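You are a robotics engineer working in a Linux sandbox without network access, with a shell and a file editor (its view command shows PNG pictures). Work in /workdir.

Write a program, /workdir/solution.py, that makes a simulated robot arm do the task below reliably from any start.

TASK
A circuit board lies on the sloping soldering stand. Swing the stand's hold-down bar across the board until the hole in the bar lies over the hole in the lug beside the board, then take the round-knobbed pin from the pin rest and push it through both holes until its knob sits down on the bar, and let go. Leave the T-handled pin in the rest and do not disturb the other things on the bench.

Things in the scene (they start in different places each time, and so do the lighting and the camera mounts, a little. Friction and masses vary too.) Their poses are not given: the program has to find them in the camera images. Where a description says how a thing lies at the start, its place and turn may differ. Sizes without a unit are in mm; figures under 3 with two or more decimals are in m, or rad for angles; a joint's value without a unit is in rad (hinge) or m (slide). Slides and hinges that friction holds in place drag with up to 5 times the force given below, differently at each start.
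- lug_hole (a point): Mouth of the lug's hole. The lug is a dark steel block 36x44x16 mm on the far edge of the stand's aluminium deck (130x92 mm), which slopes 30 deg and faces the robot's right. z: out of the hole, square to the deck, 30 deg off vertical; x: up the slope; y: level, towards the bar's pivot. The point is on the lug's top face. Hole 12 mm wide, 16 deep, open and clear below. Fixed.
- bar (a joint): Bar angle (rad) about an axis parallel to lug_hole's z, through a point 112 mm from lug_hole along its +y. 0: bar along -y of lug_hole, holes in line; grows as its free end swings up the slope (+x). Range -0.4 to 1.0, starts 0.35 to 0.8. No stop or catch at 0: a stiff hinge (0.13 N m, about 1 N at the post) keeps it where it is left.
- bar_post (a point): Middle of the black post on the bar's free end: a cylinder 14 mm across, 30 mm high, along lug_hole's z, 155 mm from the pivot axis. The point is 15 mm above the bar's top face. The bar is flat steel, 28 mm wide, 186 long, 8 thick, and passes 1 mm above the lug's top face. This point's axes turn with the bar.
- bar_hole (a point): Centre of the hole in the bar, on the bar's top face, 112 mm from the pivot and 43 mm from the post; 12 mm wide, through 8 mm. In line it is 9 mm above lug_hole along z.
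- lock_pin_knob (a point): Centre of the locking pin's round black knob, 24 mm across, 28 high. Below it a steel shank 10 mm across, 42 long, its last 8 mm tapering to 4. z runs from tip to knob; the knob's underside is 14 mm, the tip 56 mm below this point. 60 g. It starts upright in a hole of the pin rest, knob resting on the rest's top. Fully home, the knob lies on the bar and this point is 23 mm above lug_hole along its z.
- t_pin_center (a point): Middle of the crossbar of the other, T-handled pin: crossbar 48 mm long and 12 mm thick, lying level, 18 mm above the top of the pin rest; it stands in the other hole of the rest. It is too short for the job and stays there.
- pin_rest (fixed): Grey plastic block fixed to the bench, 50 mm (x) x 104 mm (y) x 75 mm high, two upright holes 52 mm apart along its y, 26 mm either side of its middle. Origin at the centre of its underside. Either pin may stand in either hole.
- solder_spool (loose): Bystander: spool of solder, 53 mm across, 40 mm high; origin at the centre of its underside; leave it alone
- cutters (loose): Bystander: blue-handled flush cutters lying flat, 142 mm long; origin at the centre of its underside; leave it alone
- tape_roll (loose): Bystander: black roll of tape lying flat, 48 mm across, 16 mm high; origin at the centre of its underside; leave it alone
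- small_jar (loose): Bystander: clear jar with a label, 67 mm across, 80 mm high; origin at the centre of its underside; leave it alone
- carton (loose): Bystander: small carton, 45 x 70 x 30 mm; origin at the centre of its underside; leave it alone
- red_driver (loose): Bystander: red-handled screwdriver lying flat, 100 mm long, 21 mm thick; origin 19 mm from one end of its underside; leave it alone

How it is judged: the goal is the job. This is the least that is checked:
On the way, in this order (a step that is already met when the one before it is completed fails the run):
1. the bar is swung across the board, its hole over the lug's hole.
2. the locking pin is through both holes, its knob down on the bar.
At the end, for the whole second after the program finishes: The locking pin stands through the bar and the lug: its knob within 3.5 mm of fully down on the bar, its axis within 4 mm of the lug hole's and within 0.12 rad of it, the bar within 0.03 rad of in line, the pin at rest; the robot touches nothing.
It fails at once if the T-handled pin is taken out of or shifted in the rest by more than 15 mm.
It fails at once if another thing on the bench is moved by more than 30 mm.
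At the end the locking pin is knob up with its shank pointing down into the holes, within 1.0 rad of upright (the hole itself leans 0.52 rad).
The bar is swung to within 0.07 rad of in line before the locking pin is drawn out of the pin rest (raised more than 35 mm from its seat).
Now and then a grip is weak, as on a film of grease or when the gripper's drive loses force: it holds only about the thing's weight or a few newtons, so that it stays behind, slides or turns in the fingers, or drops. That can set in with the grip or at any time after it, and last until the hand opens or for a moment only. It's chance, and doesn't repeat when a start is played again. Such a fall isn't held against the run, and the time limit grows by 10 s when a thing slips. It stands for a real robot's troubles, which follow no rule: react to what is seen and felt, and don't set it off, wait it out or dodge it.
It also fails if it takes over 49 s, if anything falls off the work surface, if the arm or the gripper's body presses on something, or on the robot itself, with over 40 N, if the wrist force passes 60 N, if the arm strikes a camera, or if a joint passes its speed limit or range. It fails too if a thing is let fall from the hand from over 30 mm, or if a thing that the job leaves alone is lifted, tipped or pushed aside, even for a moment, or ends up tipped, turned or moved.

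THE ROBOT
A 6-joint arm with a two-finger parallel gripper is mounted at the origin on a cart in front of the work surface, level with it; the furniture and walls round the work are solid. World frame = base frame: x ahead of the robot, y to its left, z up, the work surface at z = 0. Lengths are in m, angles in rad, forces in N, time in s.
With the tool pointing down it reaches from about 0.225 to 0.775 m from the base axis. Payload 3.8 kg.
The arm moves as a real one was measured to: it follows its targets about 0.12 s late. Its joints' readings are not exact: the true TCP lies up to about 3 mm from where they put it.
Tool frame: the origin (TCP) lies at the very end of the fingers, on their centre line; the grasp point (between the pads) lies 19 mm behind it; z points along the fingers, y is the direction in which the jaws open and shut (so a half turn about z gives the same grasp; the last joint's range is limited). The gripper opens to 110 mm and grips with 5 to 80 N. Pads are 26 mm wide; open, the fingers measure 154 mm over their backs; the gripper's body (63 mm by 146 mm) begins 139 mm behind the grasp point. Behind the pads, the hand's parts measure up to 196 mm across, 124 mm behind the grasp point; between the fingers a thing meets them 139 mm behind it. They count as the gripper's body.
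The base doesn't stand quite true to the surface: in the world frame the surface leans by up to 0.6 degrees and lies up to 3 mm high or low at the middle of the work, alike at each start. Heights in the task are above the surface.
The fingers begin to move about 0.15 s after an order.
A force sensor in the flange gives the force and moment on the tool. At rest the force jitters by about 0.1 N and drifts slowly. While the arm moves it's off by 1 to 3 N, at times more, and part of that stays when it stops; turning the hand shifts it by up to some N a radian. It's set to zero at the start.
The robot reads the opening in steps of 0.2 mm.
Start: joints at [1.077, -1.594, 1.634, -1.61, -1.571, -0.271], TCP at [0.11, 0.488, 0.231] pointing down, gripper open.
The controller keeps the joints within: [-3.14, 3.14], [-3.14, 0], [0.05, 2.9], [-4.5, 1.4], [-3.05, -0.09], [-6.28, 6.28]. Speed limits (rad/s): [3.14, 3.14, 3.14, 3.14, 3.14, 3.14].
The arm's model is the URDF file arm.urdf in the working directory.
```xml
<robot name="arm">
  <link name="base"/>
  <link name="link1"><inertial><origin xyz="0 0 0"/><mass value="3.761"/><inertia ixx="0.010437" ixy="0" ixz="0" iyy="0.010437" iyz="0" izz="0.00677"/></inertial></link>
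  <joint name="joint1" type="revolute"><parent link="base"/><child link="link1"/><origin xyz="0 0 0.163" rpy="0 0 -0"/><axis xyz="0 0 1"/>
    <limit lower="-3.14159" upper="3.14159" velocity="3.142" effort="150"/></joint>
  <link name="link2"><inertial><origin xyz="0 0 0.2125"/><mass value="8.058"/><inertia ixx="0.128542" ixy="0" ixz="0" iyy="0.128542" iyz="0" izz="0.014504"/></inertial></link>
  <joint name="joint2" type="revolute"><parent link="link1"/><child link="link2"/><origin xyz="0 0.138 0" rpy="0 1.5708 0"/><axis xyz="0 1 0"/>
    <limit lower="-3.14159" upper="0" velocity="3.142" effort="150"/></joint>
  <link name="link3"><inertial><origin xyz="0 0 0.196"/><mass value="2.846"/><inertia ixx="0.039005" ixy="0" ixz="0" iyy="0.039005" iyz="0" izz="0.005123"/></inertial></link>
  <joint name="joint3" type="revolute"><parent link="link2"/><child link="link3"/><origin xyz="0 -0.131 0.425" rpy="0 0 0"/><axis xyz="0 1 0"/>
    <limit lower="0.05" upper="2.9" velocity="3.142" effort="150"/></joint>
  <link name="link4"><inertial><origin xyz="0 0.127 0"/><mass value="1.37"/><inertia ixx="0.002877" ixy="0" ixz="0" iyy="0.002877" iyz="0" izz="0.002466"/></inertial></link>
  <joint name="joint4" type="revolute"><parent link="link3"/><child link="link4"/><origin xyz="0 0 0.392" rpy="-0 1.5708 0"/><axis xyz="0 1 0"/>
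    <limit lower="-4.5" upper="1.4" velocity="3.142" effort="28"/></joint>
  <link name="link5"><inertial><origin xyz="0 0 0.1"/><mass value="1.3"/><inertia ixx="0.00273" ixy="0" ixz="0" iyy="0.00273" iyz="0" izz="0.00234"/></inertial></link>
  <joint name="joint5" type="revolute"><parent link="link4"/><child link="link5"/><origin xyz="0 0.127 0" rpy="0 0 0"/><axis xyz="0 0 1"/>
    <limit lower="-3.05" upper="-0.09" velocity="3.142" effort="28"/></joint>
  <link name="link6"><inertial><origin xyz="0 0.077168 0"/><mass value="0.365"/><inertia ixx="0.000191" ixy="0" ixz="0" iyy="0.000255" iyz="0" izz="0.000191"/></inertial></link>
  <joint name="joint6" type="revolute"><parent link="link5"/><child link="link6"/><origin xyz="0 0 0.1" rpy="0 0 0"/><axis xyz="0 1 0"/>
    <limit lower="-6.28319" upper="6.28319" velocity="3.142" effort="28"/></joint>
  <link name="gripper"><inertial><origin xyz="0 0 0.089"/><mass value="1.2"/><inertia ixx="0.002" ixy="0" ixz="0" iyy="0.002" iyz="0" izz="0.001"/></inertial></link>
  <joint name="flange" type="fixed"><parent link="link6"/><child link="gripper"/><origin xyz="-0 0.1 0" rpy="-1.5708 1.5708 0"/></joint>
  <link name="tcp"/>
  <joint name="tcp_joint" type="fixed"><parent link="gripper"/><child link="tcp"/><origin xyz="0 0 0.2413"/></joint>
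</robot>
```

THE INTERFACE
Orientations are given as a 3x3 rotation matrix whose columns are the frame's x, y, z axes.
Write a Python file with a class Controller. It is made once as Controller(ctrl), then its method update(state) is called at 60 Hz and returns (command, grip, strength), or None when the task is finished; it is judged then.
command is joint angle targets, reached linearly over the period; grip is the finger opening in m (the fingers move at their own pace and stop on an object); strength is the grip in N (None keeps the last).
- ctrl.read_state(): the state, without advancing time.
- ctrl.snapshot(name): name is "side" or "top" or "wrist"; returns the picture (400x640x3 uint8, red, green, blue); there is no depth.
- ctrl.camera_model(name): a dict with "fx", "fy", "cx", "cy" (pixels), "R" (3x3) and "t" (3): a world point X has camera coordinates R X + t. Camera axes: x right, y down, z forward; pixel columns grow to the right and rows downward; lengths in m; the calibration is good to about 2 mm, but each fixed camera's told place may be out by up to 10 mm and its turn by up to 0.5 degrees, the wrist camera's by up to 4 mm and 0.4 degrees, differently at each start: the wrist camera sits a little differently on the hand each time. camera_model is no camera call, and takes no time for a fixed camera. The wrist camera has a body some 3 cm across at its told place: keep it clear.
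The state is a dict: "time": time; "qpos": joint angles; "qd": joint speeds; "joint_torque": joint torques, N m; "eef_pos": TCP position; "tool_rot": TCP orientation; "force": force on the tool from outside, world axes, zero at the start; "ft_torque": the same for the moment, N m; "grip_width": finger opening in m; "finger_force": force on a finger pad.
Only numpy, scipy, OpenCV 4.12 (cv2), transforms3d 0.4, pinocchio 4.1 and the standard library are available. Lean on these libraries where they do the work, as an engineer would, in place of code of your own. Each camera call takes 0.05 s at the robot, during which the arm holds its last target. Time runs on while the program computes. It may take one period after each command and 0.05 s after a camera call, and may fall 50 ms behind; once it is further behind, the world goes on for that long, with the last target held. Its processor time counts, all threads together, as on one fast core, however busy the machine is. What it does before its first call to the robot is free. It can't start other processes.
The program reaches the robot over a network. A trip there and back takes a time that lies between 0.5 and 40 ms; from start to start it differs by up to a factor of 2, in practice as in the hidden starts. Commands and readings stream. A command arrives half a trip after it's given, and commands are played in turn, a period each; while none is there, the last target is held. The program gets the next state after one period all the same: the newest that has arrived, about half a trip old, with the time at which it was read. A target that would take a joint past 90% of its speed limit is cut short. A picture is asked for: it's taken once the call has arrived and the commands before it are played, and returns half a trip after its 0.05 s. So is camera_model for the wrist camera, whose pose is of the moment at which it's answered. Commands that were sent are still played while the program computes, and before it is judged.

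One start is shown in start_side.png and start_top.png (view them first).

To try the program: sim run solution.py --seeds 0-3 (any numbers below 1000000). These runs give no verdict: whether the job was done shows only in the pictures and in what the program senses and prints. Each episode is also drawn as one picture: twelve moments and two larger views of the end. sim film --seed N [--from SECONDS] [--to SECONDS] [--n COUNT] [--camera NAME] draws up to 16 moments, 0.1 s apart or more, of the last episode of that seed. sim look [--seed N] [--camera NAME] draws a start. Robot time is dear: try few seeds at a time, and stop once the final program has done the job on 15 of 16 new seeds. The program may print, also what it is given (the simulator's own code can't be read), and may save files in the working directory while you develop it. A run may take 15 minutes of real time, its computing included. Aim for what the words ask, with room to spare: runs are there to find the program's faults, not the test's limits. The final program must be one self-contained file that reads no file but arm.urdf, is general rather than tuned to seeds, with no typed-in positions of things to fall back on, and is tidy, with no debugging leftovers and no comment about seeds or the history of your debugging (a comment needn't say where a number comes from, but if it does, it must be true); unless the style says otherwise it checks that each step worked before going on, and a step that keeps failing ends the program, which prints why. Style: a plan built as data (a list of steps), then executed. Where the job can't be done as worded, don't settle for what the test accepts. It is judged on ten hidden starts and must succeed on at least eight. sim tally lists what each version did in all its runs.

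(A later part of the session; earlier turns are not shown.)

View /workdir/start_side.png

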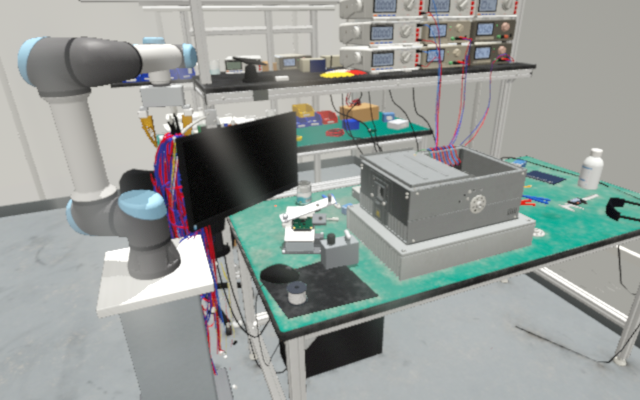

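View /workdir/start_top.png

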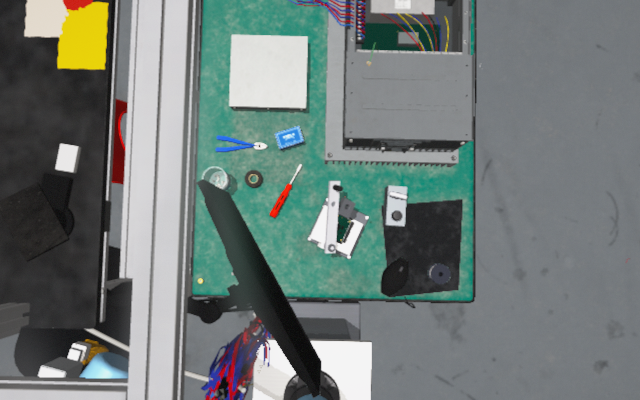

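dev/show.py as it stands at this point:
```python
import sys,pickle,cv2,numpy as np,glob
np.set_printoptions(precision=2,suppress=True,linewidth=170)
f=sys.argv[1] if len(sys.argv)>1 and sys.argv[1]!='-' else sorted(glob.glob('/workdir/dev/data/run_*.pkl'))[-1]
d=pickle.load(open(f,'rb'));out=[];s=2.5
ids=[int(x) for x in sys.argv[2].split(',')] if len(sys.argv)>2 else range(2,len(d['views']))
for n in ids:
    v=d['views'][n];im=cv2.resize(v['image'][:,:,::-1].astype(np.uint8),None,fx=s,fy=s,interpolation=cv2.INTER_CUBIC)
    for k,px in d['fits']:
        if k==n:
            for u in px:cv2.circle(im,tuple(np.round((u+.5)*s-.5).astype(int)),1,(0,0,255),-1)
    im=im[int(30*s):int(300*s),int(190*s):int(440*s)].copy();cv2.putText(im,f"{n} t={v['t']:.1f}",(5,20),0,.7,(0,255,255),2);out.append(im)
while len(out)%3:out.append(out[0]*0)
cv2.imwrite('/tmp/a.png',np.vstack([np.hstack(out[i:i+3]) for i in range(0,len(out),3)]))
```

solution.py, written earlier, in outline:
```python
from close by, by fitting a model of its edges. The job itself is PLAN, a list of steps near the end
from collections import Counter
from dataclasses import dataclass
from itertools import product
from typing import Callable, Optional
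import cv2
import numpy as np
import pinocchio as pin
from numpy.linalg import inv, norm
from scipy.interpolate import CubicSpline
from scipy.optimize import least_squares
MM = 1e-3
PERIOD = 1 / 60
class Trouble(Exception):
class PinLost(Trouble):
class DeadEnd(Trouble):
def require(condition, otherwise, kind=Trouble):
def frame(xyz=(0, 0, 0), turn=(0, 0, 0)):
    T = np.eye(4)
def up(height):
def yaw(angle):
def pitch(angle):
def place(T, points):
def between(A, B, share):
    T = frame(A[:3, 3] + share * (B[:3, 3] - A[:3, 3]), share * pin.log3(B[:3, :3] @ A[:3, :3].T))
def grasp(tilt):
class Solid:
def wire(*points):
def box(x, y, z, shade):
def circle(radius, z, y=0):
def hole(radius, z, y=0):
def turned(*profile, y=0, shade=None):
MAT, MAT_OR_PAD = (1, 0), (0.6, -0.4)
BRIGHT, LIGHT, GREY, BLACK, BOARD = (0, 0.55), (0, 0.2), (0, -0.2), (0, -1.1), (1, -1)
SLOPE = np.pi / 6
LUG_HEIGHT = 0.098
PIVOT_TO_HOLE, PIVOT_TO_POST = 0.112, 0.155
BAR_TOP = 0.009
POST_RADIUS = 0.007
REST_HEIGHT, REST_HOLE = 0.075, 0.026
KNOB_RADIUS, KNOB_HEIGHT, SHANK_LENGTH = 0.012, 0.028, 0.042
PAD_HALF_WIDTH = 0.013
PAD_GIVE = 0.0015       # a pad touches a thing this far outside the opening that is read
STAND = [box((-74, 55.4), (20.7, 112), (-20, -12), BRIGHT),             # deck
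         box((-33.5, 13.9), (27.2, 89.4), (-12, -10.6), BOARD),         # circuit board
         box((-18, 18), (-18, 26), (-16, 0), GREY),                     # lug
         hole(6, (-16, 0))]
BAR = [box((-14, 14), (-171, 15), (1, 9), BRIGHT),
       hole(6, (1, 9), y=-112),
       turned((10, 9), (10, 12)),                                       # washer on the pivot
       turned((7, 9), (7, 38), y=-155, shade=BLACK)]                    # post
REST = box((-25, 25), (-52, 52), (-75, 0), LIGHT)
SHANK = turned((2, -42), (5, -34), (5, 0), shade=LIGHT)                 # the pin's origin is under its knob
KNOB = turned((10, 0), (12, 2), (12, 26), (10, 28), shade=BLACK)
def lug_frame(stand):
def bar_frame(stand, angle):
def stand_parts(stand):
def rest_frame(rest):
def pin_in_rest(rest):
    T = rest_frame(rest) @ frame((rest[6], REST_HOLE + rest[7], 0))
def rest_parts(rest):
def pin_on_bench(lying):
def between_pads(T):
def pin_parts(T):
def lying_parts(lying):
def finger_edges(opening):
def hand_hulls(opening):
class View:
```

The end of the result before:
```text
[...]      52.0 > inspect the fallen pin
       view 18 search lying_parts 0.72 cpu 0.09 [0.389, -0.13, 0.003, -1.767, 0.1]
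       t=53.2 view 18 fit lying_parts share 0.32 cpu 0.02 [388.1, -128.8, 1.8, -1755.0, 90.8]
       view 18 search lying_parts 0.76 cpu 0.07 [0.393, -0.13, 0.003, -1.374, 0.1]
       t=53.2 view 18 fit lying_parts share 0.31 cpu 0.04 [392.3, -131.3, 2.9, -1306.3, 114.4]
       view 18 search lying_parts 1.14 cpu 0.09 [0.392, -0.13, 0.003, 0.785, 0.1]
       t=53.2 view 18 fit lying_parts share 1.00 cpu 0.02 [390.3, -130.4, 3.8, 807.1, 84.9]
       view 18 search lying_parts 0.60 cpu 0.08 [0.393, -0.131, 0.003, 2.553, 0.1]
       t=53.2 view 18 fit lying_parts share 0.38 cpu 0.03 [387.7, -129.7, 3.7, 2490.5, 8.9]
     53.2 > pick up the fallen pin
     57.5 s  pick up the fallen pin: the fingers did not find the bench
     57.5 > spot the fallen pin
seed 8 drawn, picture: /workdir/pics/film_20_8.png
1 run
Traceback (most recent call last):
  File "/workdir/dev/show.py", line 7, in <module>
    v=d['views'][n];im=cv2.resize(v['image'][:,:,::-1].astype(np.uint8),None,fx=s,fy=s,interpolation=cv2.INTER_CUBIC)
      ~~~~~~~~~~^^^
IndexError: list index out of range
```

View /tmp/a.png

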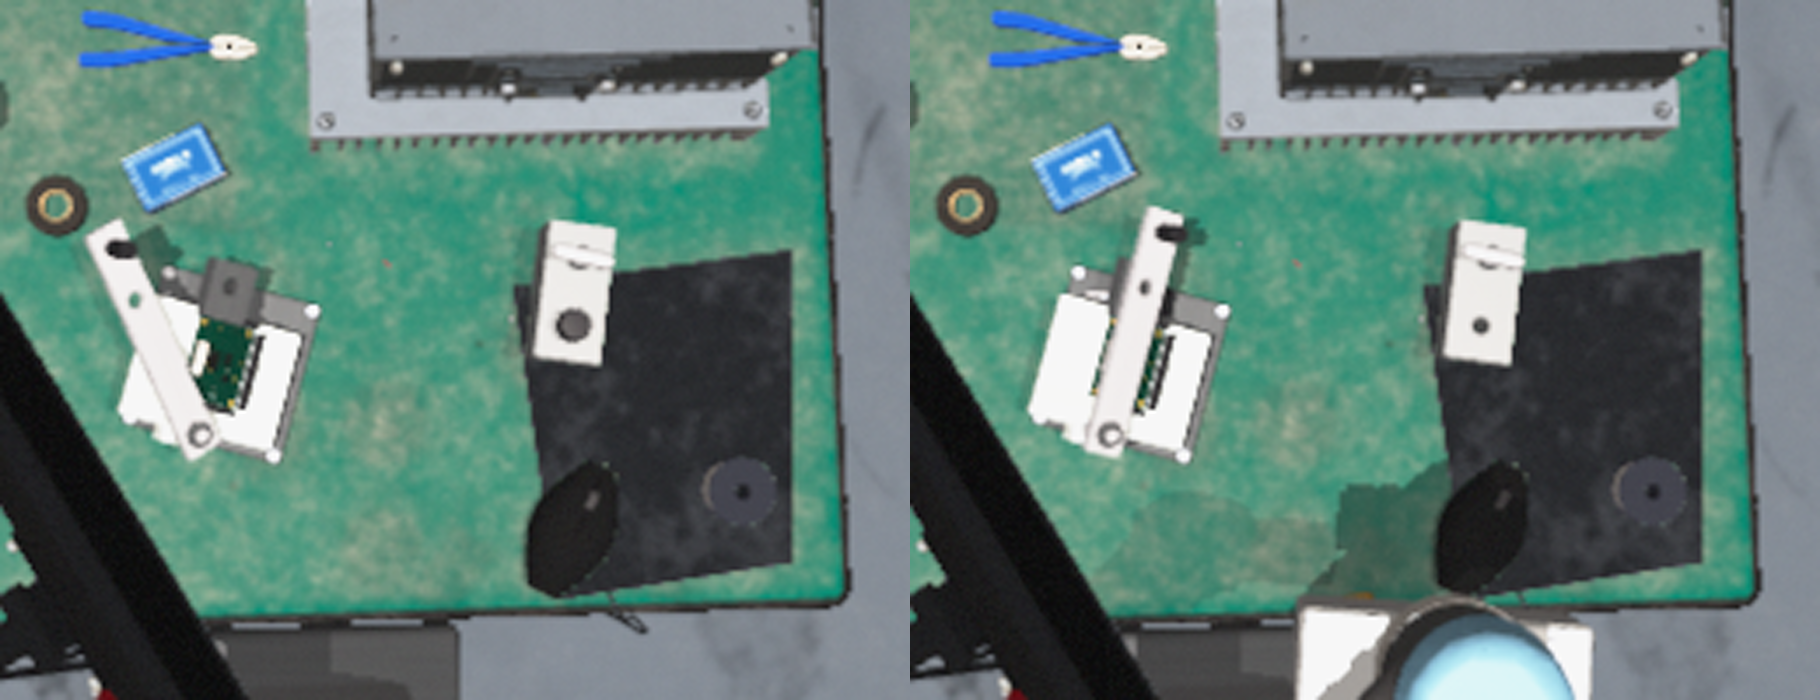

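```bash
cd /workdir; cat > dev/tw.py <<'E'
import sys,pickle,numpy as np,glob,os;os.chdir('/workdir');sys.path.insert(0,'/workdir')
from solution import *
np.set_printoptions(precision=1,suppress=True,linewidth=170,floatmode='fixed')
f=sys.argv[1] if sys.argv[1]!='-' else sorted(glob.glob('/workdir/dev/data/run_*.pkl'))[-1]
d=pickle.load(open(f,'rb'));K=Kinematics();a,b,n=float(sys.argv[2]),float(sys.argv[3]),int(sys.argv[4])
for st,q,o in d['ticks'][::n]:
    if a<=st['time']<=b:print(f"{st['time']:.2f}",st['eef_pos']*1000,'cmd',K.pose(q)[:3,3]*1000,'F',st['force'],f"xz {st['tool_rot'][2,0]:.2f} w {st['grip_width']*1000:.1f} ff {st['finger_force']:.1f}")
E
python3 dev/tw.py - 15.1 15.9 4; echo;python3 dev/tw.py - 19.1 21.5 7; echo; python3 dev/tw.py - 35.6 38.2 8;echo;  python3 dev/tw.py - 41.5 44 10; python3 dev/show.py - 12,14,15,16
```

View /tmp/a.png

```bash
cd /workdir; sim film --seed 8 --from 47.8 --to 50.2 --n 6 --camera wrist
```

```text
15.12 [ 486.9 -213.7   88.7] cmd [ 486.9 -213.7   88.7] F [8.7 2.4 1.4] xz 0.26 w 38.5 ff 0.0
15.18 [ 486.9 -213.7   88.6] cmd [ 486.9 -213.7   88.7] F [8.7 2.1 1.2] xz 0.25 w 21.1 ff 24.9
15.25 [ 486.8 -213.7   88.7] cmd [ 486.9 -213.7   88.7] F [8.6 2.2 1.3] xz 0.25 w 21.1 ff 20.0
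15.32 [ 486.9 -213.7   88.7] cmd [ 486.9 -213.7   88.7] F [8.7 2.4 1.4] xz 0.26 w 21.1 ff 20.0
15.38 [ 486.8 -213.7   88.6] cmd [ 486.9 -213.7   88.7] F [8.8 2.7 1.3] xz 0.25 w 21.3 ff 8.0
15.45 [ 486.8 -213.7   88.6] cmd [ 486.9 -213.7   88.7] F [8.5 2.6 1.5] xz 0.25 w 22.4 ff 3.7
15.52 [ 486.9 -213.7   88.7] cmd [ 486.9 -213.7   88.7] F [8.6 2.3 1.2] xz 0.26 w 22.4 ff 3.5
15.63 [ 486.9 -213.7   88.7] cmd [ 486.9 -213.7   88.7] F [8.8 2.6 1.5] xz 0.25 w 22.4 ff 3.5
15.70 [ 486.9 -213.7   88.7] cmd [ 486.9 -213.7   88.7] F [8.8 2.5 1.3] xz 0.26 w 22.4 ff 3.5
15.77 [ 486.8 -213.7   88.6] cmd [ 486.9 -213.7   88.7] F [8.6 2.3 1.2] xz 0.25 w 22.4 ff 3.5
15.83 [ 486.9 -213.7   88.7] cmd [ 486.9 -213.7   88.7] F [8.8 2.4 1.5] xz 0.25 w 33.7 ff 0.0
15.90 [ 486.9 -213.7   88.7] cmd [ 486.9 -213.7   88.7] F [8.6 2.4 1.5] xz 0.26 w 38.5 ff 0.0

19.16 [ 487.2 -213.6   88.7] cmd [ 487.2 -213.6   88.7] F [8.4 2.5 1.5] xz 0.26 w 19.8 ff 20.0
19.27 [ 487.2 -213.6   88.6] cmd [ 487.2 -213.6   88.7] F [8.5 2.6 1.6] xz 0.26 w 19.8 ff 20.0
19.44 [ 487.2 -213.6   88.7] cmd [ 487.2 -213.6   89.8] F [8.6 2.7 1.4] xz 0.26 w 19.8 ff 20.0
19.56 [ 487.1 -213.5   89.8] cmd [ 487.2 -213.6   94.1] F [8.7 2.2 0.1] xz 0.26 w 21.6 ff 7.2
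19.68 [ 487.1 -213.5   93.7] cmd [ 487.2 -213.6  100.0] F [8.5 3.6 1.3] xz 0.26 w 16.5 ff 50.0
19.79 [ 487.1 -213.5   99.2] cmd [ 487.2 -213.6  105.7] F [8.3 2.2 0.4] xz 0.26 w 16.5 ff 50.0
19.91 [ 487.2 -213.6  104.8] cmd [ 487.2 -213.6  109.3] F [8.4 2.5 1.3] xz 0.26 w 16.5 ff 50.0
20.02 [ 487.2 -213.6  108.5] cmd [ 487.2 -213.6  109.7] F [8.9 2.5 0.9] xz 0.26 w 16.5 ff 50.0
20.14 [ 487.2 -213.6  109.4] cmd [ 487.2 -213.6  109.7] F [8.3 2.6 0.4] xz 0.26 w 16.5 ff 50.0
20.26 [ 487.2 -213.6  109.4] cmd [ 487.2 -213.6  107.2] F [8.4 2.4 0.7] xz 0.26 w 16.5 ff 50.0
20.38 [ 487.2 -213.5  107.3] cmd [ 487.2 -213.6  104.2] F [8.4 1.8 1.2] xz 0.26 w 16.5 ff 50.0
20.49 [ 487.2 -213.5  104.5] cmd [ 487.2 -213.6  101.3] F [7.8 3.0 0.9] xz 0.26 w 16.5 ff 50.0
20.61 [ 487.1 -213.5  101.6] cmd [ 487.2 -213.6   98.4] F [9.0 2.5 0.7] xz 0.26 w 16.5 ff 50.0
20.73 [ 487.2 -213.5   98.7] cmd [ 487.2 -213.6   95.5] F [8.7 2.6 0.9] xz 0.26 w 16.5 ff 50.0
20.84 [ 487.1 -213.5   95.8] cmd [ 487.2 -213.6   92.6] F [8.8 2.6 1.0] xz 0.26 w 16.5 ff 50.0
20.96 [ 487.1 -213.6   92.9] cmd [ 487.2 -213.6   90.5] F [8.8 2.4 1.0] xz 0.26 w 16.5 ff 50.0
21.07 [ 487.2 -213.6   91.0] cmd [ 487.2 -213.6   90.5] F [7.5 3.2 5.3] xz 0.26 w 19.6 ff 20.0
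21.19 [ 487.2 -213.6   90.6] cmd [ 487.2 -213.6   90.5] F [8.7 2.2 1.8] xz 0.26 w 36.1 ff 0.0
21.31 [ 487.2 -213.5   90.5] cmd [ 487.2 -213.6   90.7] F [8.5 2.4 1.8] xz 0.26 w 39.6 ff 0.0
21.43 [ 487.2 -213.5   91.0] cmd [ 487.2 -213.6   95.0] F [8.3 2.5 1.1] xz 0.26 w 40.0 ff 0.0

35.67 [ 577.7 -111.3   13.0] cmd [ 577.8 -111.3   12.7] F [ 9.5  3.0 -0.3] xz -0.00 w 40.0 ff 0.0
35.81 [ 577.8 -111.3   12.7] cmd [ 577.8 -111.3   12.3] F [9.8 3.2 0.2] xz -0.00 w 40.0 ff 0.0
35.94 [ 577.8 -111.3   12.2] cmd [ 577.8 -111.3   11.0] F [10.1  2.9 -0.1] xz 0.00 w 40.0 ff 0.0
36.08 [ 577.8 -111.3   11.0] cmd [ 577.8 -111.3    9.7] F [9.8 3.0 0.2] xz 0.00 w 40.0 ff 0.0
36.21 [ 577.8 -111.3    9.7] cmd [ 577.8 -111.3    8.3] F [9.8 3.4 0.2] xz 0.00 w 40.0 ff 0.0
36.34 [ 577.8 -111.3    8.3] cmd [ 577.8 -111.3    7.0] F [9.8 3.4 0.1] xz -0.00 w 40.0 ff 0.0
36.48 [ 577.8 -111.3    7.0] cmd [ 577.8 -111.3    5.7] F [10.2  3.2 -0.1] xz -0.00 w 40.0 ff 0.0
36.61 [ 577.8 -111.3    5.7] cmd [ 577.8 -111.3    4.3] F [9.8 3.1 0.0] xz 0.00 w 40.0 ff 0.0
36.74 [ 577.8 -111.3    4.3] cmd [ 577.8 -111.3    3.0] F [9.9 3.1 0.3] xz -0.00 w 40.0 ff 0.0
36.88 [ 577.9 -111.3    3.1] cmd [ 577.8 -111.3    1.7] F [9.4 3.1 2.6] xz 0.00 w 40.0 ff 1.2
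37.01 [ 578.0 -111.4    2.2] cmd [ 577.8 -111.3    2.4] F [8.6 3.2 7.1] xz 0.00 w 40.0 ff 3.3
37.14 [ 578.0 -111.4    2.9] cmd [ 577.9 -111.4    3.8] F [9.0 3.1 3.3] xz 0.00 w 40.0 ff 1.5
37.27 [ 577.9 -111.4    3.7] cmd [ 577.9 -111.4    3.8] F [9.9 2.8 0.2] xz 0.00 w 40.0 ff 0.1
37.47 [ 578.0 -111.4    3.8] cmd [ 577.9 -111.4    3.8] F [10.0  2.8 -0.0] xz 0.00 w 40.0 ff 0.0
37.60 [ 577.9 -111.4    3.8] cmd [ 577.9 -111.4    3.8] F [ 9.9  2.6 -0.2] xz 0.00 w 30.8 ff 0.0
37.73 [ 577.9 -111.4    3.8] cmd [ 577.9 -111.4    3.8] F [ 9.8  2.7 -0.1] xz 0.00 w 20.7 ff 20.0
37.87 [ 577.9 -111.4    3.8] cmd [ 577.9 -111.4    3.9] F [ 9.7  3.0 -0.3] xz 0.00 w 20.7 ff 20.0
38.00 [ 577.8 -111.3    4.4] cmd [ 577.9 -111.4   10.1] F [10.2  3.3 -1.4] xz -0.00 w 20.7 ff 20.0
38.13 [ 577.7 -111.2   11.0] cmd [ 577.9 -111.3   24.4] F [11.0  2.4 -1.0] xz -0.00 w 20.7 ff 20.0

41.61 [ 390.0 -129.7   49.7] cmd [ 389.9 -129.6   30.5] F [10.8  7.8 -0.4] xz 0.00 w 20.7 ff 20.0
41.77 [ 389.8 -129.5   26.7] cmd [ 389.9 -129.6   14.7] F [ 9.2  9.4 -1.3] xz -0.00 w 20.7 ff 20.0
41.94 [ 389.7 -129.4   13.9] cmd [ 389.9 -129.6   11.7] F [10.0  7.9 -1.5] xz -0.00 w 20.7 ff 20.0
42.11 [ 389.8 -129.5   11.8] cmd [ 389.9 -129.6   11.7] F [ 9.9  8.0 -0.9] xz -0.00 w 20.7 ff 20.0
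42.27 [ 389.9 -129.5   11.5] cmd [ 389.9 -129.6   10.7] F [ 9.8  7.9 -0.4] xz -0.00 w 20.7 ff 20.0
42.44 [ 389.9 -129.5   10.3] cmd [ 389.9 -129.6    9.0] F [10.0  8.1 -0.4] xz 0.00 w 20.7 ff 20.0
42.61 [ 389.9 -129.6    8.6] cmd [ 389.9 -129.6    7.3] F [10.1  7.7 -0.8] xz -0.00 w 20.7 ff 20.0
42.77 [ 389.9 -129.5    6.9] cmd [ 389.9 -129.6    5.7] F [10.0  8.2 -0.2] xz 0.00 w 20.7 ff 20.0
42.94 [ 389.9 -129.6    5.3] cmd [ 389.9 -129.6    4.0] F [ 9.8  8.1 -1.2] xz -0.00 w 20.7 ff 20.0
43.11 [ 389.9 -129.6    3.6] cmd [ 389.9 -129.6    2.3] F [10.1  7.6 -0.6] xz 0.00 w 20.7 ff 20.0
43.27 [ 390.0 -129.6    2.1] cmd [ 389.9 -129.6    1.0] F [8.6 9.5 8.3] xz 0.00 w 20.7 ff 20.2
43.44 [ 390.4 -129.9    1.7] cmd [ 389.9 -129.6    1.0] F [9.9 7.9 1.9] xz 0.00 w 25.5 ff 1.2
43.61 [ 390.1 -129.7    1.2] cmd [ 389.9 -129.6    1.1] F [9.4 8.5 4.8] xz 0.00 w 39.6 ff 2.3
43.77 [ 389.8 -129.5    3.6] cmd [ 389.9 -129.6   15.0] F [ 9.9  9.1 -1.5] xz -0.00 w 40.0 ff 0.0
43.94 [ 389.8 -129.5   21.5] cmd [ 389.9 -129.6   44.9] F [ 8.9  8.3 -1.8] xz -0.00 w 40.0 ff 0.0
```

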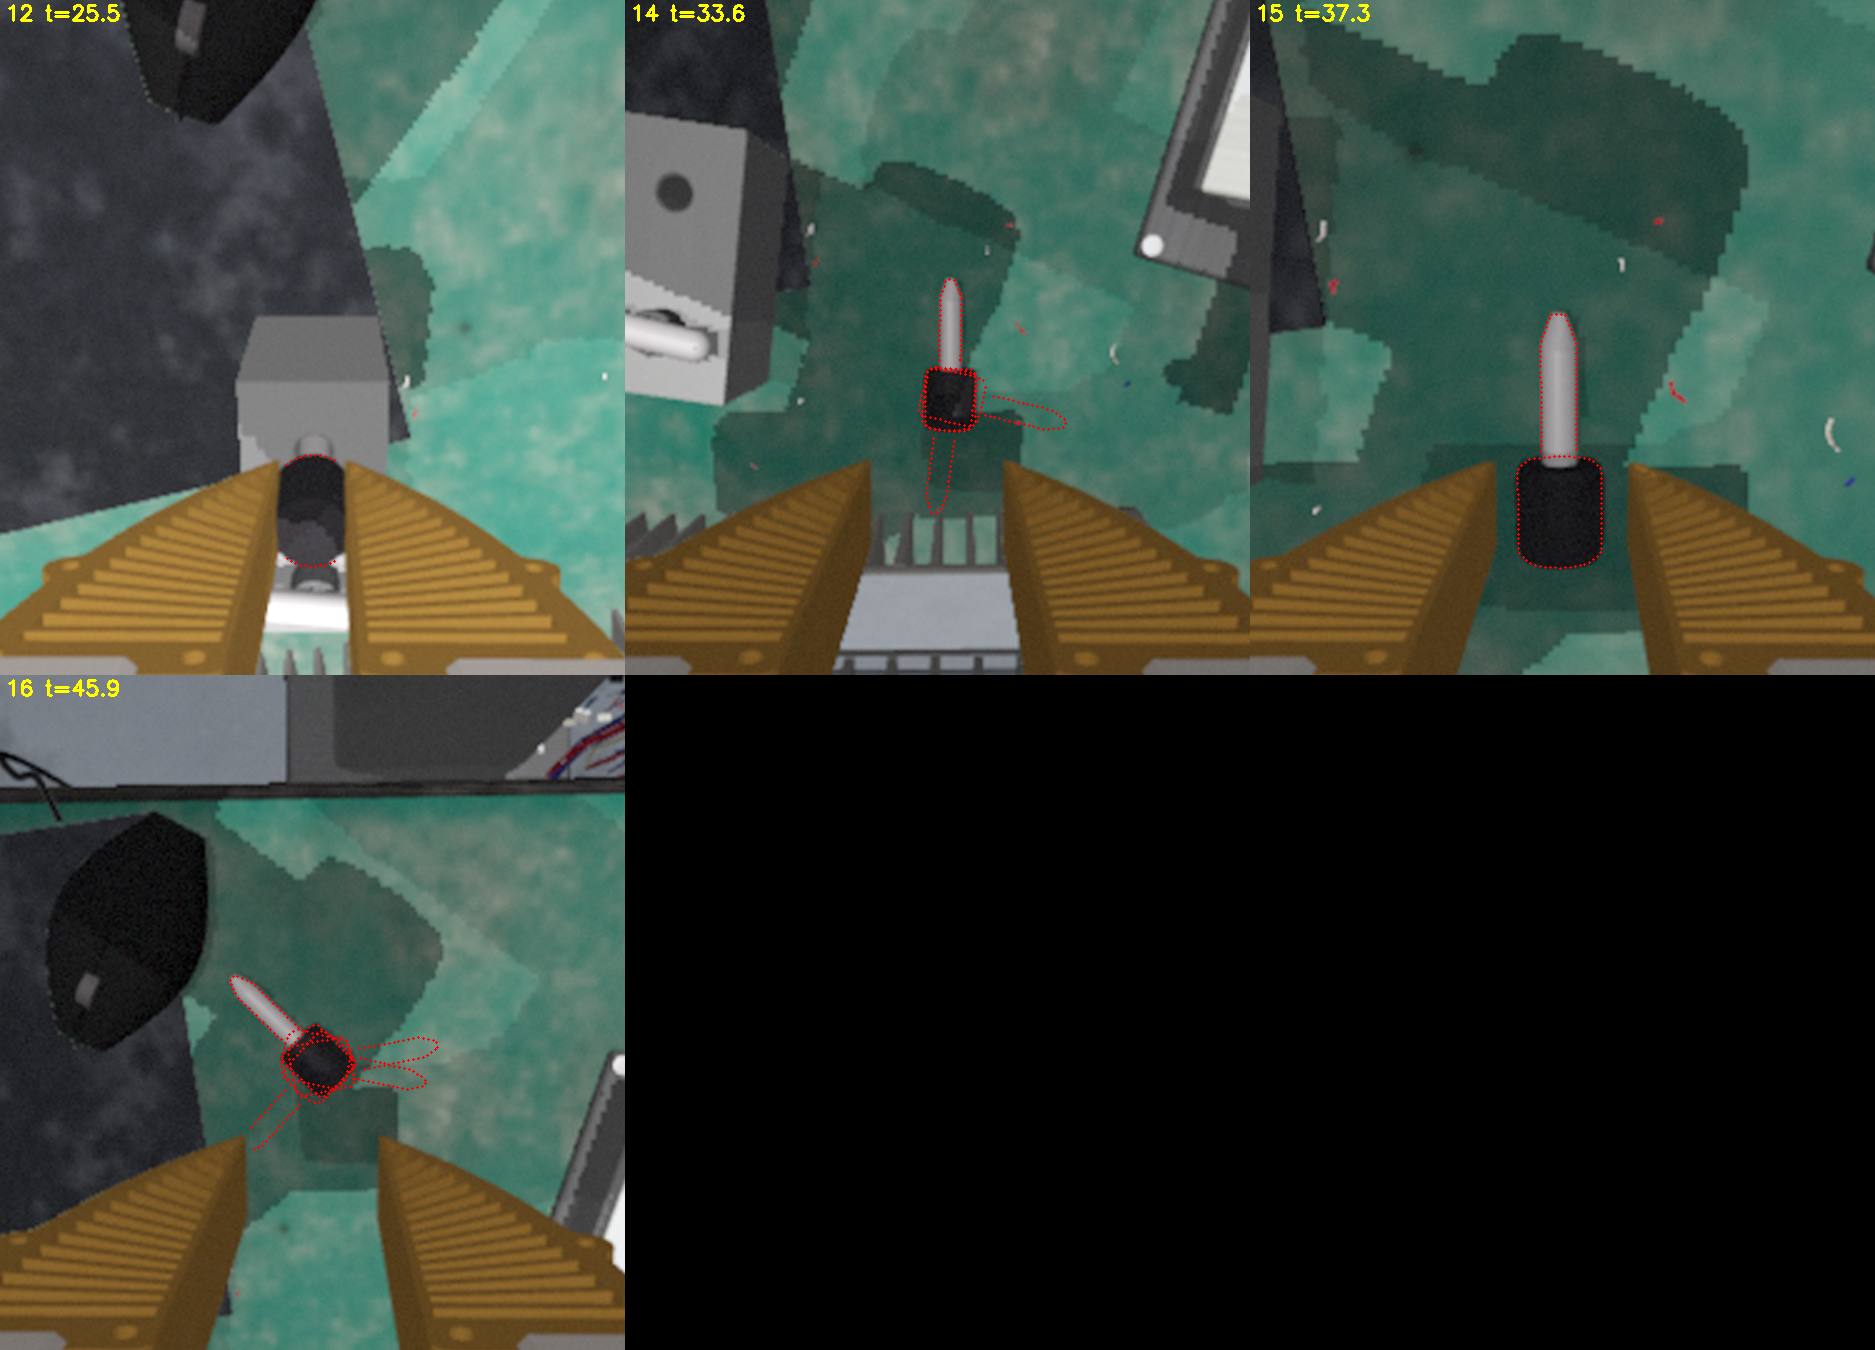

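```text
picture: /workdir/pics/part_3_8.png
```

```bash
cd /workdir && wc -l solution.py && sed -n 1,620p solution.py
```

```bash
cd /workdir && sed -n 620,1250p solution.py
```

View /workdir/pics/part_3_8.png

```text
1191 solution.py
"""Swing the soldering stand's hold-down bar shut and lock it with the round-knobbed pin.

The top camera finds the stand and the pin rest roughly; the wrist camera then measures each thing
from close by, by fitting a model of its edges. The job itself is PLAN, a list of steps near the end
of the file, which Controller executes.

Units are m, rad, N and s, except that the shapes of things are written in mm. Poses are 4x4 matrices.
"""
from collections import Counter
from dataclasses import dataclass
from itertools import product
from typing import Callable, Optional

import cv2
import numpy as np
import pinocchio as pin
from numpy.linalg import inv, norm
from scipy.interpolate import CubicSpline
from scipy.optimize import least_squares

cv2.setNumThreads(1)

MM = 1e-3
PERIOD = 1 / 60


class Trouble(Exception):
    """A step did not work; the message says why."""


class PinLost(Trouble):
    """The pin is not where the step needs it."""


class DeadEnd(Trouble):
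    """Trying again would not help."""


def require(condition, otherwise, kind=Trouble):
    if not condition:
        raise kind(otherwise)


# ------------------------------------------------------------------------------------------- poses

def frame(xyz=(0, 0, 0), turn=(0, 0, 0)):
    """A pose from a position and a rotation vector."""
    T = np.eye(4)
    T[:3, :3] = pin.exp3(np.array(turn, float))
    T[:3, 3] = xyz
    return T


def up(height):
    return frame((0, 0, height))


def yaw(angle):
    return frame(turn=(0, 0, angle))


def pitch(angle):
    return frame(turn=(0, angle, 0))


def place(T, points):
    return np.asarray(points) @ T[:3, :3].T + T[:3, 3]


def between(A, B, share):
    """The pose a share of the way along the straight line from A to B."""
    T = frame(A[:3, 3] + share * (B[:3, 3] - A[:3, 3]), share * pin.log3(B[:3, :3] @ A[:3, :3].T))
    T[:3, :3] = T[:3, :3] @ A[:3, :3]
    return T


def grasp(tilt):
    """The tool pointing down a thing's z axis, jaws along its y, wrist and camera leaning to its -x."""
    return pitch(-tilt) @ frame(turn=(np.pi, 0, 0))


# ---------------------------------------------------------------------------- shapes of the things

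@dataclass
class Solid:
    """A convex body given by its corners. A prism along z also has samples of its top rim, which is
    what is measured of it; a body without a rim is measured by its outline.
    `shade` is how it looks in View.features."""
    corners: np.ndarray
    shade: Optional[tuple] = None
    rim: Optional[np.ndarray] = None
    tangent: Optional[np.ndarray] = None
    depth: float = 0.0


def wire(*points):
    """A bare edge through the given points."""
    rim, tangent = [], []
    for a, b in zip(np.array(points[:-1], float), np.array(points[1:], float)):
        length = norm(b - a)
        for distance in np.arange(3, length - 2.9, 3):
            rim.append(a + (b - a) * distance / length)
            tangent.append((b - a) / length)
    return Solid(np.empty((0, 3)), None, np.array(rim) * MM, np.array(tangent))


def box(x, y, z, shade):
    edge = wire(*[(x[i], y[j], z[1]) for i, j in ((0, 0), (1, 0), (1, 1), (0, 1), (0, 0))])
    return Solid(np.array(list(product(x, y, z))) * MM, shade, edge.rim, edge.tangent, (z[1] - z[0]) * MM)


def circle(radius, z, y=0):
    angle = np.linspace(0, 2 * np.pi, 24, endpoint=False)
    return np.c_[radius * np.cos(angle), y + radius * np.sin(angle), np.full(len(angle), z)]


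def hole(radius, z, y=0):
    clockwise = np.cross(circle(1, 0), (0, 0, 1))
    return Solid(np.empty((0, 3)), None, circle(radius, z[1], y) * MM, clockwise, (z[1] - z[0]) * MM)


def turned(*profile, y=0, shade=None):
    """A round body about z, from the (radius, z) points of its profile."""
    return Solid(np.vstack([circle(radius, z, y) for radius, z in profile]) * MM, shade)


# Shades are (greenness, brightness relative to the mat).
MAT, MAT_OR_PAD = (1, 0), (0.6, -0.4)
BRIGHT, LIGHT, GREY, BLACK, BOARD = (0, 0.55), (0, 0.2), (0, -0.2), (0, -1.1), (1, -1)

SLOPE = np.pi / 6
LUG_HEIGHT = 0.098
PIVOT_TO_HOLE, PIVOT_TO_POST = 0.112, 0.155
BAR_TOP = 0.009
POST_RADIUS = 0.007
REST_HEIGHT, REST_HOLE = 0.075, 0.026
KNOB_RADIUS, KNOB_HEIGHT, SHANK_LENGTH = 0.012, 0.028, 0.042
PAD_HALF_WIDTH = 0.013
PAD_GIVE = 0.0015       # a pad touches a thing this far outside the opening that is read

# Each list runs from the back to the front, as seen from above.
STAND = [box((-74, 55.4), (20.7, 112), (-20, -12), BRIGHT),             # deck
         box((-33.5, 13.9), (27.2, 89.4), (-12, -10.6), BOARD),         # circuit board
         box((-18, 18), (-18, 26), (-16, 0), GREY),                     # lug
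         hole(6, (-16, 0))]
BAR = [box((-14, 14), (-171, 15), (1, 9), BRIGHT),
       hole(6, (1, 9), y=-112),
       turned((10, 9), (10, 12)),                                       # washer on the pivot
       turned((7, 9), (7, 38), y=-155, shade=BLACK)]                    # post
REST = box((-25, 25), (-52, 52), (-75, 0), LIGHT)
SHANK = turned((2, -42), (5, -34), (5, 0), shade=LIGHT)                 # the pin's origin is under its knob
KNOB = turned((10, 0), (12, 2), (12, 26), (10, 28), shade=BLACK)


def lug_frame(stand):
    """stand: the lug hole's x, y, z, the bearing from pivot to hole, two small leans, the bar's angle."""
    return frame(stand[:3], (*stand[4:6], 0)) @ yaw(stand[3] + np.pi / 2) @ pitch(-SLOPE)


def bar_frame(stand, angle):
    return lug_frame(stand) @ frame((0, PIVOT_TO_HOLE, 0), (0, 0, angle))


def stand_parts(stand):
    lug, bar = lug_frame(stand), bar_frame(stand, stand[6])
    return [(solid, lug) for solid in STAND] + [(solid, bar) for solid in BAR]


def rest_frame(rest):
    """rest: x, y, z of the middle of its top, its turn (+y is the knob's end), two small leans, and
    the knob's x and y off the middle of its hole."""
    return frame(rest[:3], (*rest[4:6], 0)) @ yaw(rest[3])


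def pin_in_rest(rest):
    """The pin's x axis runs along the rest, away from the robot."""
    T = rest_frame(rest) @ frame((rest[6], REST_HOLE + rest[7], 0))
    return T @ yaw(np.copysign(np.pi / 2, T[0, 1]))


def rest_parts(rest):
    return [(REST, rest_frame(rest)), (KNOB, pin_in_rest(rest))]


def pin_on_bench(lying):
    """lying: x, y, z of the bench under the knob, the bearing from tip to knob, the shank's droop.
    The pin's x axis points down."""
    height = KNOB_RADIUS * (np.cos(lying[4]) + np.sin(lying[4]))
    return frame(lying[:3]) @ up(height) @ yaw(lying[3]) @ pitch(np.pi / 2 - lying[4]) @ up(-KNOB_HEIGHT / 2)


def between_pads(T):
    """The pin at T in the tool frame once the jaws have centred it and turned it parallel to the pads.
    Its y axis is then along the jaws, as in grasp()."""
    return frame(T[:3, 3] * (1, 0, 1)) @ pitch(np.arctan2(T[0, 2], T[2, 2])) @ yaw(np.pi)


def pin_parts(T):
    return [(SHANK, T), (KNOB, T)]


def lying_parts(lying):
    return pin_parts(pin_on_bench(lying))


def finger_edges(opening):
    """The edges of both fingers that the wrist camera sees against the background, in the tool frame."""
    back = ((6, -12), (17.5, -36), (23.5, -52), (31.8, -76))       # (thickness, z)
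    edges = []
    for side in (1, -1):
        y = side * opening / 2 / MM
        edges += [wire((-13, y + side * 0.6, 0), (13, y + side * 0.6, 0)),
                  wire((13, y, -10), (13, y, -75)),
                  wire(*[(-13, y + side * thickness, z) for thickness, z in back])]
    return edges


def hand_hulls(opening):
    """Corners of the convex pieces of the hand that hide things from the wrist camera."""
    section = ((0, 0), (2, 0), (19, -36), (45, -120), (0, -120))   # (thickness, z)
    fingers = [[(x, side * (opening / 2 / MM + thickness), z) for x in (-13.5, 13.5) for thickness, z in section]
               for side in (1, -1)]
    body = list(product((-25, 40), (-100, 100), (-140, -180)))
    return [np.array(hull) * MM for hull in (*fingers, body)]


# ------------------------------------------------------------------------------------------ vision

class View:
    """A picture, with the pose of the camera that took it and the pieces of the hand in front of it.
    A `model` is a function from parameters to parts: (Solid, pose) pairs, from the back to the front."""

    def __init__(self, image, lens, camera, hulls=()):
        self.image = image.astype(np.float32)
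        self.focal = np.array([lens["fx"], lens["fy"]])
        self.centre = np.array([lens["cx"], lens["cy"]])
        self.camera, self.to_camera = camera, inv(camera)
        self.hidden = np.ones(image.shape[:2], np.uint8)
        self.hidden[3:-3, 3:-3] = 0
        for hull in hulls:
            self.cover(self.hidden, hull)

    def project(self, points):
        seen = place(self.to_camera, points)
        return seen[:, :2] / seen[:, 2:] * self.focal + self.centre

    def point_at(self, pixel, height):
        ray = self.camera[:3, :3] @ np.r_[(pixel - self.centre) / self.focal, 1]
        return self.camera[:3, 3] + ray * (height - self.camera[2, 3]) / ray[2]

    def hull(self, points):
        return cv2.convexHull(self.project(points).astype(np.float32))[:, 0]

    def cover(self, mask, points):
        hull = np.round(self.hull(points)).astype(np.int32)
        cv2.fillConvexPoly(mask, hull, 1)
        cv2.polylines(mask, [hull], True, 1, 4)

    def region(self, *bodies):
        """Which pixels the convex bodies, each given by its corners, take up."""
        mask = np.zeros_like(self.hidden)
        for corners in bodies:
            self.cover(mask, corners)
        return mask > 0

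    def features(self):
        """Greenness and log brightness relative to the mat: both change little with the lighting."""
        red, green, blue = cv2.split(self.image)
        greenness = np.clip((green - red) / (green + red + 10) / 0.15, 0, 1)
        level = np.log(red + green + blue + 15)
        mat = np.median(level[::4, ::4][greenness[::4, ::4] > 0.9])
        return cv2.merge([greenness, np.clip(level - mat, -1.2, 0.7)])

    def mat(self):
        """Which pixels show the green mat, lit or shaded."""
        red, green, blue = cv2.split(cv2.blur(self.image, (3, 3)))
        return (green > 1.06 * red + 2) & (green > 0.97 * blue)

    def search(self, model, guesses, span, ground):
        """Paint the model at each guess and slide it up to span pixels over the picture.
        Returns the best guess, moved to its match, and the score (1: just as painted)."""
        features, span = self.features(), np.array(span)
        best, best_score = None, -np.inf
        for guess in guesses:
            patches = [(self.hull(place(T, solid.corners)), solid.shade) for solid, T in model(guess) if solid.shade]
            corners = np.vstack([hull for hull, _ in patches])
            origin = np.floor(corners.min(0)).astype(int) - 4
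            size = np.ceil(corners.max(0)).astype(int) + 5 - origin
            painting = np.full((*size[::-1], 2), ground, np.float32)
            used = np.zeros(size[::-1], np.uint8)
            for hull, shade in patches:
                hull = np.round((hull - origin) * 16).astype(np.int32)
                cv2.fillConvexPoly(painting, hull, shade, shift=4)
                cv2.fillConvexPoly(used, hull, 1, shift=4)
            used = cv2.dilate(used, np.ones((7, 7), np.uint8))
            weights = (painting - painting[used > 0].mean(0)) * used[..., None]
            window = cv2.warpAffine(features, np.c_[np.eye(2), span - origin], (size + 2 * span).tolist(),
                                    flags=cv2.INTER_NEAREST)
            _, score, _, at = cv2.minMaxLoc(cv2.matchTemplate(window, weights, cv2.TM_CCORR) / (weights ** 2).sum())
            if score > best_score:
                best, best_score = np.array(guess, float), score
                best[:3] = self.point_at(self.project([best[:3]])[0] + at - span, best[2])
        return best, best_score

    def rim_samples(self, solid, T):
        top = self.project(place(T, solid.rim))
        along = self.project(place(T, solid.rim + 1e-4 * solid.tangent)) - top
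        along /= norm(along, axis=1, keepdims=True)
        # A wall that is seen only a few pixels wide blurs into the rim above it.
        to_eye = place(inv(T), self.camera[:3, 3]) - solid.rim
        wall_shows = (to_eye * np.cross(solid.tangent, (0, 0, 1))).sum(1) > 0
        wall = self.project(place(T, solid.rim - (0, 0, solid.depth))) - top
        wall_width = np.abs(wall[:, 0] * along[:, 1] - wall[:, 1] * along[:, 0]) * wall_shows
        sharp = (wall_width < 0.7) | (wall_width > 4)
        return solid.rim[sharp], top[sharp], along[sharp]

    def outline_samples(self, solid, T):
        pixels = self.project(place(T, solid.corners))
        loop = cv2.convexHull(pixels.astype(np.float32), returnPoints=False)[:, 0]
        loop = np.r_[loop, loop[0]]
        sides = np.diff(pixels[loop], axis=0)
        lengths = norm(sides, axis=1)
        starts = np.r_[0, np.cumsum(lengths)]
        at = np.arange(1, starts[-1], 2)
        side = np.searchsorted(starts, at) - 1
        share = ((at - starts[side]) / lengths[side])[:, None]
        points = solid.corners[loop[side]] * (1 - share) + solid.corners[loop[side + 1]] * share
        return points, self.project(place(T, points)), sides[side] / lengths[side, None]

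    def expected_edges(self, parts):
        """The edge samples that should show: for each, its part's index, its point in that part's
        frame, its pixel and the edge's normal in the picture."""
        covered = self.hidden.copy()
        samples = []
        for index, (solid, T) in reversed(list(enumerate(parts))):
            points, pixels, along = (self.outline_samples if solid.rim is None else self.rim_samples)(solid, T)
            u, v = np.clip(np.round(pixels), 0, np.array(covered.shape[::-1]) - 1).astype(int).T
            shows = covered[v, u] == 0
            samples.append((np.full(shows.sum(), index), points[shows], pixels[shows], along[shows, ::-1] * (-1, 1)))
            if len(solid.corners):
                self.cover(covered, place(T, solid.corners))
        return [np.concatenate(column) for column in zip(*samples)]

    def nearest_edges(self, pixels, normals, reach):
        """How far along each normal the best colour edge within reach lies, and its contrast (0: none)."""
        steps = np.arange(-reach - 1.5, reach + 1.6, 0.5)
        line = pixels[:, None] + steps[:, None] * normals[:, None]
        along = normals[:, None, ::-1] * (1, -1)
        profile = np.mean([cv2.remap(self.image, (line + side * along).astype(np.float32), None, cv2.INTER_LINEAR)
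                           for side in (-1, 0, 1)], axis=0)
        contrast = norm(profile[:, 3:] - profile[:, :-3], axis=2)
        before, here, after, at = contrast[:, :-2], contrast[:, 1:-1], contrast[:, 2:], steps[1:-4] + 0.75
        score = np.sqrt(here) * ((here >= before) & (here > after) & (here > 8)) * np.exp(-0.5 * (at / reach) ** 2)
        best = score.argmax(1)
        before, here, after = (values[np.arange(len(best)), best] for values in (before, here, after))
        offsets = at[best] + 0.25 * (before - after) / np.minimum(before - 2 * here + after, -1e-6)
        return np.clip(offsets, -reach, reach), here * (score.max(1) > 0)

    def agreement(self, parts):
        """From 0 to 1, how clearly the picture has edges where the parts have theirs."""
        _, _, pixels, normals = self.expected_edges(parts)
        if len(pixels) < 10:
            return 0.0
        offsets, contrast = self.nearest_edges(pixels, normals, 2.5)
        return np.mean(np.minimum(contrast / 40, 1) * np.exp(-0.5 * (offsets / 1.5) ** 2))

    def fit(self, model, guess, spread, reaches=(5, 3, 1.5)):
        """Adjust the model's parameters, known to about guess +- spread, until its edges lie on the
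        picture's. Returns them and the share of the expected edges that were found within a pixel."""
        guess, spread = np.array(guess, float), np.array(spread, float)
        change, share = np.zeros(len(guess)), 0.0
        for reach in reaches:
            part, points, pixels, normals = self.expected_edges(model(guess + change * spread))
            if len(points) < 10:
                return guess, 0.0
            offsets, contrast = self.nearest_edges(pixels, normals, reach)
            targets = pixels + offsets[:, None] * normals

            def misses(change):
                poses = np.array([T for _, T in model(guess + change * spread)])[part]
                world = np.einsum("nij,nj->ni", poses[:, :3, :3], points) + poses[:, :3, 3]
                return ((self.project(world) - targets) * normals).sum(1)[contrast > 0]

            def residuals(change):
                """Cauchy loss on the edges, plain squares on the prior."""
                miss = misses(change) / (0.25 * reach)
                return np.r_[np.sign(miss) * np.sqrt(np.log1p(miss ** 2)), change]

            change = least_squares(residuals, change, method="lm", ftol=1e-3, xtol=1e-3).x
            share = np.sum(np.abs(misses(change)) < 1) / len(points)
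        return guess + change * spread, share


def told_camera(lens):
    T = np.eye(4)
    T[:3, :3], T[:3, 3] = lens["R"], lens["t"]
    return inv(T)


def camera_on_hand(image, lens, told_mount, opening):
    """The wrist camera's true pose in the tool frame, from where it sees the yellow fingers."""
    red, green, blue = cv2.split(image.astype(np.float32))
    yellow = np.clip(600 * (np.minimum(red, 1.3 * green) - blue) / (red + green + blue + 30), 0, 100)
    view = View(cv2.merge([yellow] * 3), lens, told_mount)
    edges = finger_edges(opening)

    def mount(error):
        return told_mount @ frame(error[:3], error[3:])

    def fingers(error):
        shift = told_mount @ inv(mount(error))
        return [(edge, shift) for edge in edges]

    error, share = view.fit(fingers, np.zeros(6), [0.002] * 3 + [0.004] * 3, reaches=(10, 4, 1.5))
    require(share > 0.6, "the wrist camera does not see the fingers where they should be")
    return mount(error)


def measure_pin(view, expected, slides, turns=None):
    """The pose of a pin that may have slid along its axis from the expected pose and, if its shank
    shows, turned about its y axis. The pose is None if no knob is seen there."""
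    def pose(slip):
        return expected @ frame((slip[0], slip[1], slip[2] + KNOB_HEIGHT / 2)) @ pitch(slip[3]) @ up(-KNOB_HEIGHT / 2)

    def knob(slip):
        return [(KNOB, pose(slip))]

    def whole_pin(slip):
        return pin_parts(pose(slip))

    slide = max(slides, key=lambda slide: view.agreement(knob((0, 0, slide, 0))) - 2 * abs(slide))
    slip, share = view.fit(knob, (0, 0, slide, 0), (0.0003, 0.001, 0.004, 0.005), reaches=(3, 1.5))
    if share < 0.5:
        return None
    if turns is not None:
        turn = max(turns, key=lambda turn: view.agreement(whole_pin((*slip[:3], turn))) - 0.15 * abs(turn))
        slip, _ = view.fit(whole_pin, (*slip[:3], turn), (0.0003, 0.0005, 0.003, 0.02), reaches=(2, 1.5))
    return pose(slip)


# --------------------------------------------------------------------------------------------- arm

@dataclass
class KeepOut:
    """A box that the robot stays out of. Gaps to it count `trust` times, as it is known that much better."""
    pose: np.ndarray
    low: tuple
    high: tuple
    trust: float = 1.0

    def gaps(self, centres, radii):
        local = (centres - self.pose[:3, 3]) @ self.pose[:3, :3]
        return (norm(local - np.clip(local, self.low, self.high), axis=1) - radii) * self.trust


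def beads(start, end, radius, count):
    return np.c_[np.linspace(start, end, count), np.full(count, radius)]


# The fixed furniture that the arm works between.
FURNITURE = [KeepOut(frame((0.332, 0.116, 0), (0, 0, 0.532)), (-0.248, -0.012, 0.098), (0.248, 0.012, 0.392)),  # monitor
             KeepOut(frame(), (0.655, -0.355, 0), (1.2, -0.055, 0.29)),     # instrument case
             KeepOut(frame(), (0.63, -0.37, 0), (1.2, -0.015, 0.1))]        # its plinth

# The arm as spheres (x, y, z, radius) in its joints' frames, and the hand in the tool frame.
LINK_SPHERES = {2: np.vstack([beads((0, -0.1, 0), (0, 0.01, 0), 0.06, 4), beads((0, 0, 0), (0, 0, 0.425), 0.05, 18)]),
                3: beads((0, 0, 0), (0, 0, 0.392), 0.042, 14),
                4: beads((0, -0.02, 0), (0, 0.127, 0), 0.042, 6),
                5: beads((0, 0, -0.02), (0, 0, 0.1), 0.042, 5),
                6: beads((0, -0.02, 0), (0, 0.1, 0), 0.042, 5)}
HAND_SPHERES = np.vstack([beads((0, -0.05, -0.19), (0, 0.05, -0.19), 0.042, 5),         # body
                          beads((0, -0.05, -0.14), (0, 0.05, -0.14), 0.025, 6),         # finger brackets
                          beads((0, 0.02, -0.01), (0, 0.045, -0.12), 0.015, 8),         # fingers
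                          beads((0, -0.02, -0.01), (0, -0.045, -0.12), 0.015, 8),
                          [(-0.068, 0, -0.222, 0.022)]])                                # camera

# Joint angles: above the bench with room all round; the way there from the start, over the monitor and
# under the overhead beam; and drawn back out of the top camera's view.
ABOVE_BENCH = np.array([-0.58, -1.69, 1.6, -1.48, -1.57, 2.56])
CROSSING = np.array([(1.4, -2.45, 1.85, -1.95, -1.25, 0.63), (-0.08, -2.4, 1.9, -2.2, -1.58, 1.57), ABOVE_BENCH])
STOOD_BACK = np.array([-0.82, -2.02, 1.76, -1.31, -1.57, 2.4])

AMPLE_ROOM = 0.04
GRIP_FORCE, HARD_GRIP_FORCE = 20.0, 50.0


def spline(waypoints):
    return CubicSpline(np.linspace(0, 1, len(waypoints)), waypoints, bc_type="natural")


def best_of(options, merit):
    """The option with the highest merit, and that merit."""
    return max(((option, merit(option)) for option in options), key=lambda pair: pair[1])


class Kinematics:
    def __init__(self):
        self.model = pin.buildModelFromUrdf("arm.urdf")
        self.data = self.model.createData()
        self.tcp = self.model.getFrameId("tcp")

    def pose(self, q):
        pin.framesForwardKinematics(self.model, self.data, q)
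        return self.data.oMf[self.tcp].homogeneous

    def joints(self, T, near=ABOVE_BENCH):
        """The joint angles for a tool pose, or None if it is out of reach."""
        q = near.copy()
        for _ in range(30):
            now = self.pose(q)
            error = np.r_[T[:3, 3] - now[:3, 3], pin.log3(T[:3, :3] @ now[:3, :3].T)]
            if np.abs(error).max() < 1e-5:
                inside = (q > self.model.lowerPositionLimit + 0.05) & (q < self.model.upperPositionLimit - 0.05)
                return q if inside.all() else None
            J = pin.computeFrameJacobian(self.model, self.data, q, self.tcp, pin.LOCAL_WORLD_ALIGNED)
            step = np.linalg.solve(J.T @ J + 1e-6 * np.eye(6), J.T @ error)
            q += step * min(1, 0.5 / np.abs(step).max())
        return None

    def gap(self, q, things=()):
        """The gap between the robot and the furniture or the things, up to AMPLE_ROOM. The upper arm
        can never be far from the monitor and strays least from its plan, so its gap counts double."""
        groups = [(self.pose(q), HAND_SPHERES)]
        groups += [(self.data.oMi[joint].homogeneous, LINK_SPHERES[joint]) for joint in (6, 5, 4, 3, 2)]
        centres = np.vstack([place(T, spheres[:, :3]) for T, spheres in groups])
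        radii = np.concatenate([spheres[:, 3] for _, spheres in groups])
        gaps = np.min([keep_out.gaps(centres, radii) for keep_out in (*FURNITURE, *things)], axis=0)
        gaps[-len(LINK_SPHERES[2]):] *= 2
        return min(gaps.min(), AMPLE_ROOM)

    def room(self, poses, things=()):
        """The smallest gap with the tool at any of the poses."""
        return min(-1.0 if q is None else self.gap(q, things) for q in map(self.joints, poses))

    def route(self, start, goal, things):
        """A joint path that bends towards ABOVE_BENCH as far as it needs to stay clear."""
        def path(bend):
            middle = (start + goal) / 2
            middle[:5] += bend * (ABOVE_BENCH - middle)[:5]
            return spline([start, middle, goal])

        def merit(bend):
            return min(self.gap(q, things) for q in path(bend)(np.linspace(0.1, 0.9, 9))) - 0.01 * bend

        bend, room = best_of((0, 0.25, 0.5, 1), merit)
        require(room > -0.005, "there is no clear way for the arm", DeadEnd)
        return path(bend)


class Robot:
    """Motions and senses. Motions are generators that yield once per control period."""

    def __init__(self, ctrl):
        self.ctrl = ctrl
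        self.kinematics = Kinematics()
        self.state = ctrl.read_state()
        self.q = np.array(self.state["qpos"])
        self.opening, self.strength = self.width, GRIP_FORCE
        self.gripping = False
        self.lens = ctrl.camera_model("wrist")
        self.mount = inv(self.pose) @ told_camera(self.lens)

    @property
    def pose(self):
        return self.kinematics.pose(np.array(self.state["qpos"]))

    @property
    def target(self):
        return self.kinematics.pose(self.q)

    @property
    def width(self):
        return self.state["grip_width"]

    @property
    def force(self):
        return np.array(self.state["force"])

    def sense(self, state):
        """Take in a new state. If a grip's force falls away, squeeze harder until the hand opens."""
        self.state = state
        if self.opening > 0:
            self.gripping, self.strength = False, GRIP_FORCE
        elif self.gripping and state["finger_force"] < GRIP_FORCE / 2:
            self.strength = HARD_GRIP_FORCE

    def calibrate_wrist_camera(self):
        self.mount = camera_on_hand(self.ctrl.snapshot("wrist"), self.lens, self.mount, self.width)

    def wrist_view(self):
        pose = self.pose
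        return View(self.ctrl.snapshot("wrist"), self.lens, pose @ self.mount,
                    [place(pose, hull) for hull in hand_hulls(self.width)])

    def top_view(self):
        lens = self.ctrl.camera_model("top")
        return View(self.ctrl.snapshot("top"), lens, told_camera(lens))

    def joints(self, T, near):
        q = self.kinematics.joints(T, near)
        require(q is not None, "the pose is out of reach")
        return q

    def settle(self):
        """Wait until the arm has caught up with its target, or rests against something."""
        recent = []
        for _ in range(45):
            yield
            recent = recent[-7:] + [self.state["qpos"]]
            if np.abs(recent[-1] - self.q).max() < 3e-4 or len(recent) == 8 and np.ptp(recent, axis=0).max() < 2e-4:
                return

    def set_fingers(self, opening):
        """Move the fingers and wait until they arrive or stop on something."""
        self.opening = opening
        widths = []
        while abs(self.width - opening) > 0.6 * MM and (len(widths) < 27 or np.ptp(widths[-8:]) > 0.5 * MM):
            widths.append(self.width)
            yield
```

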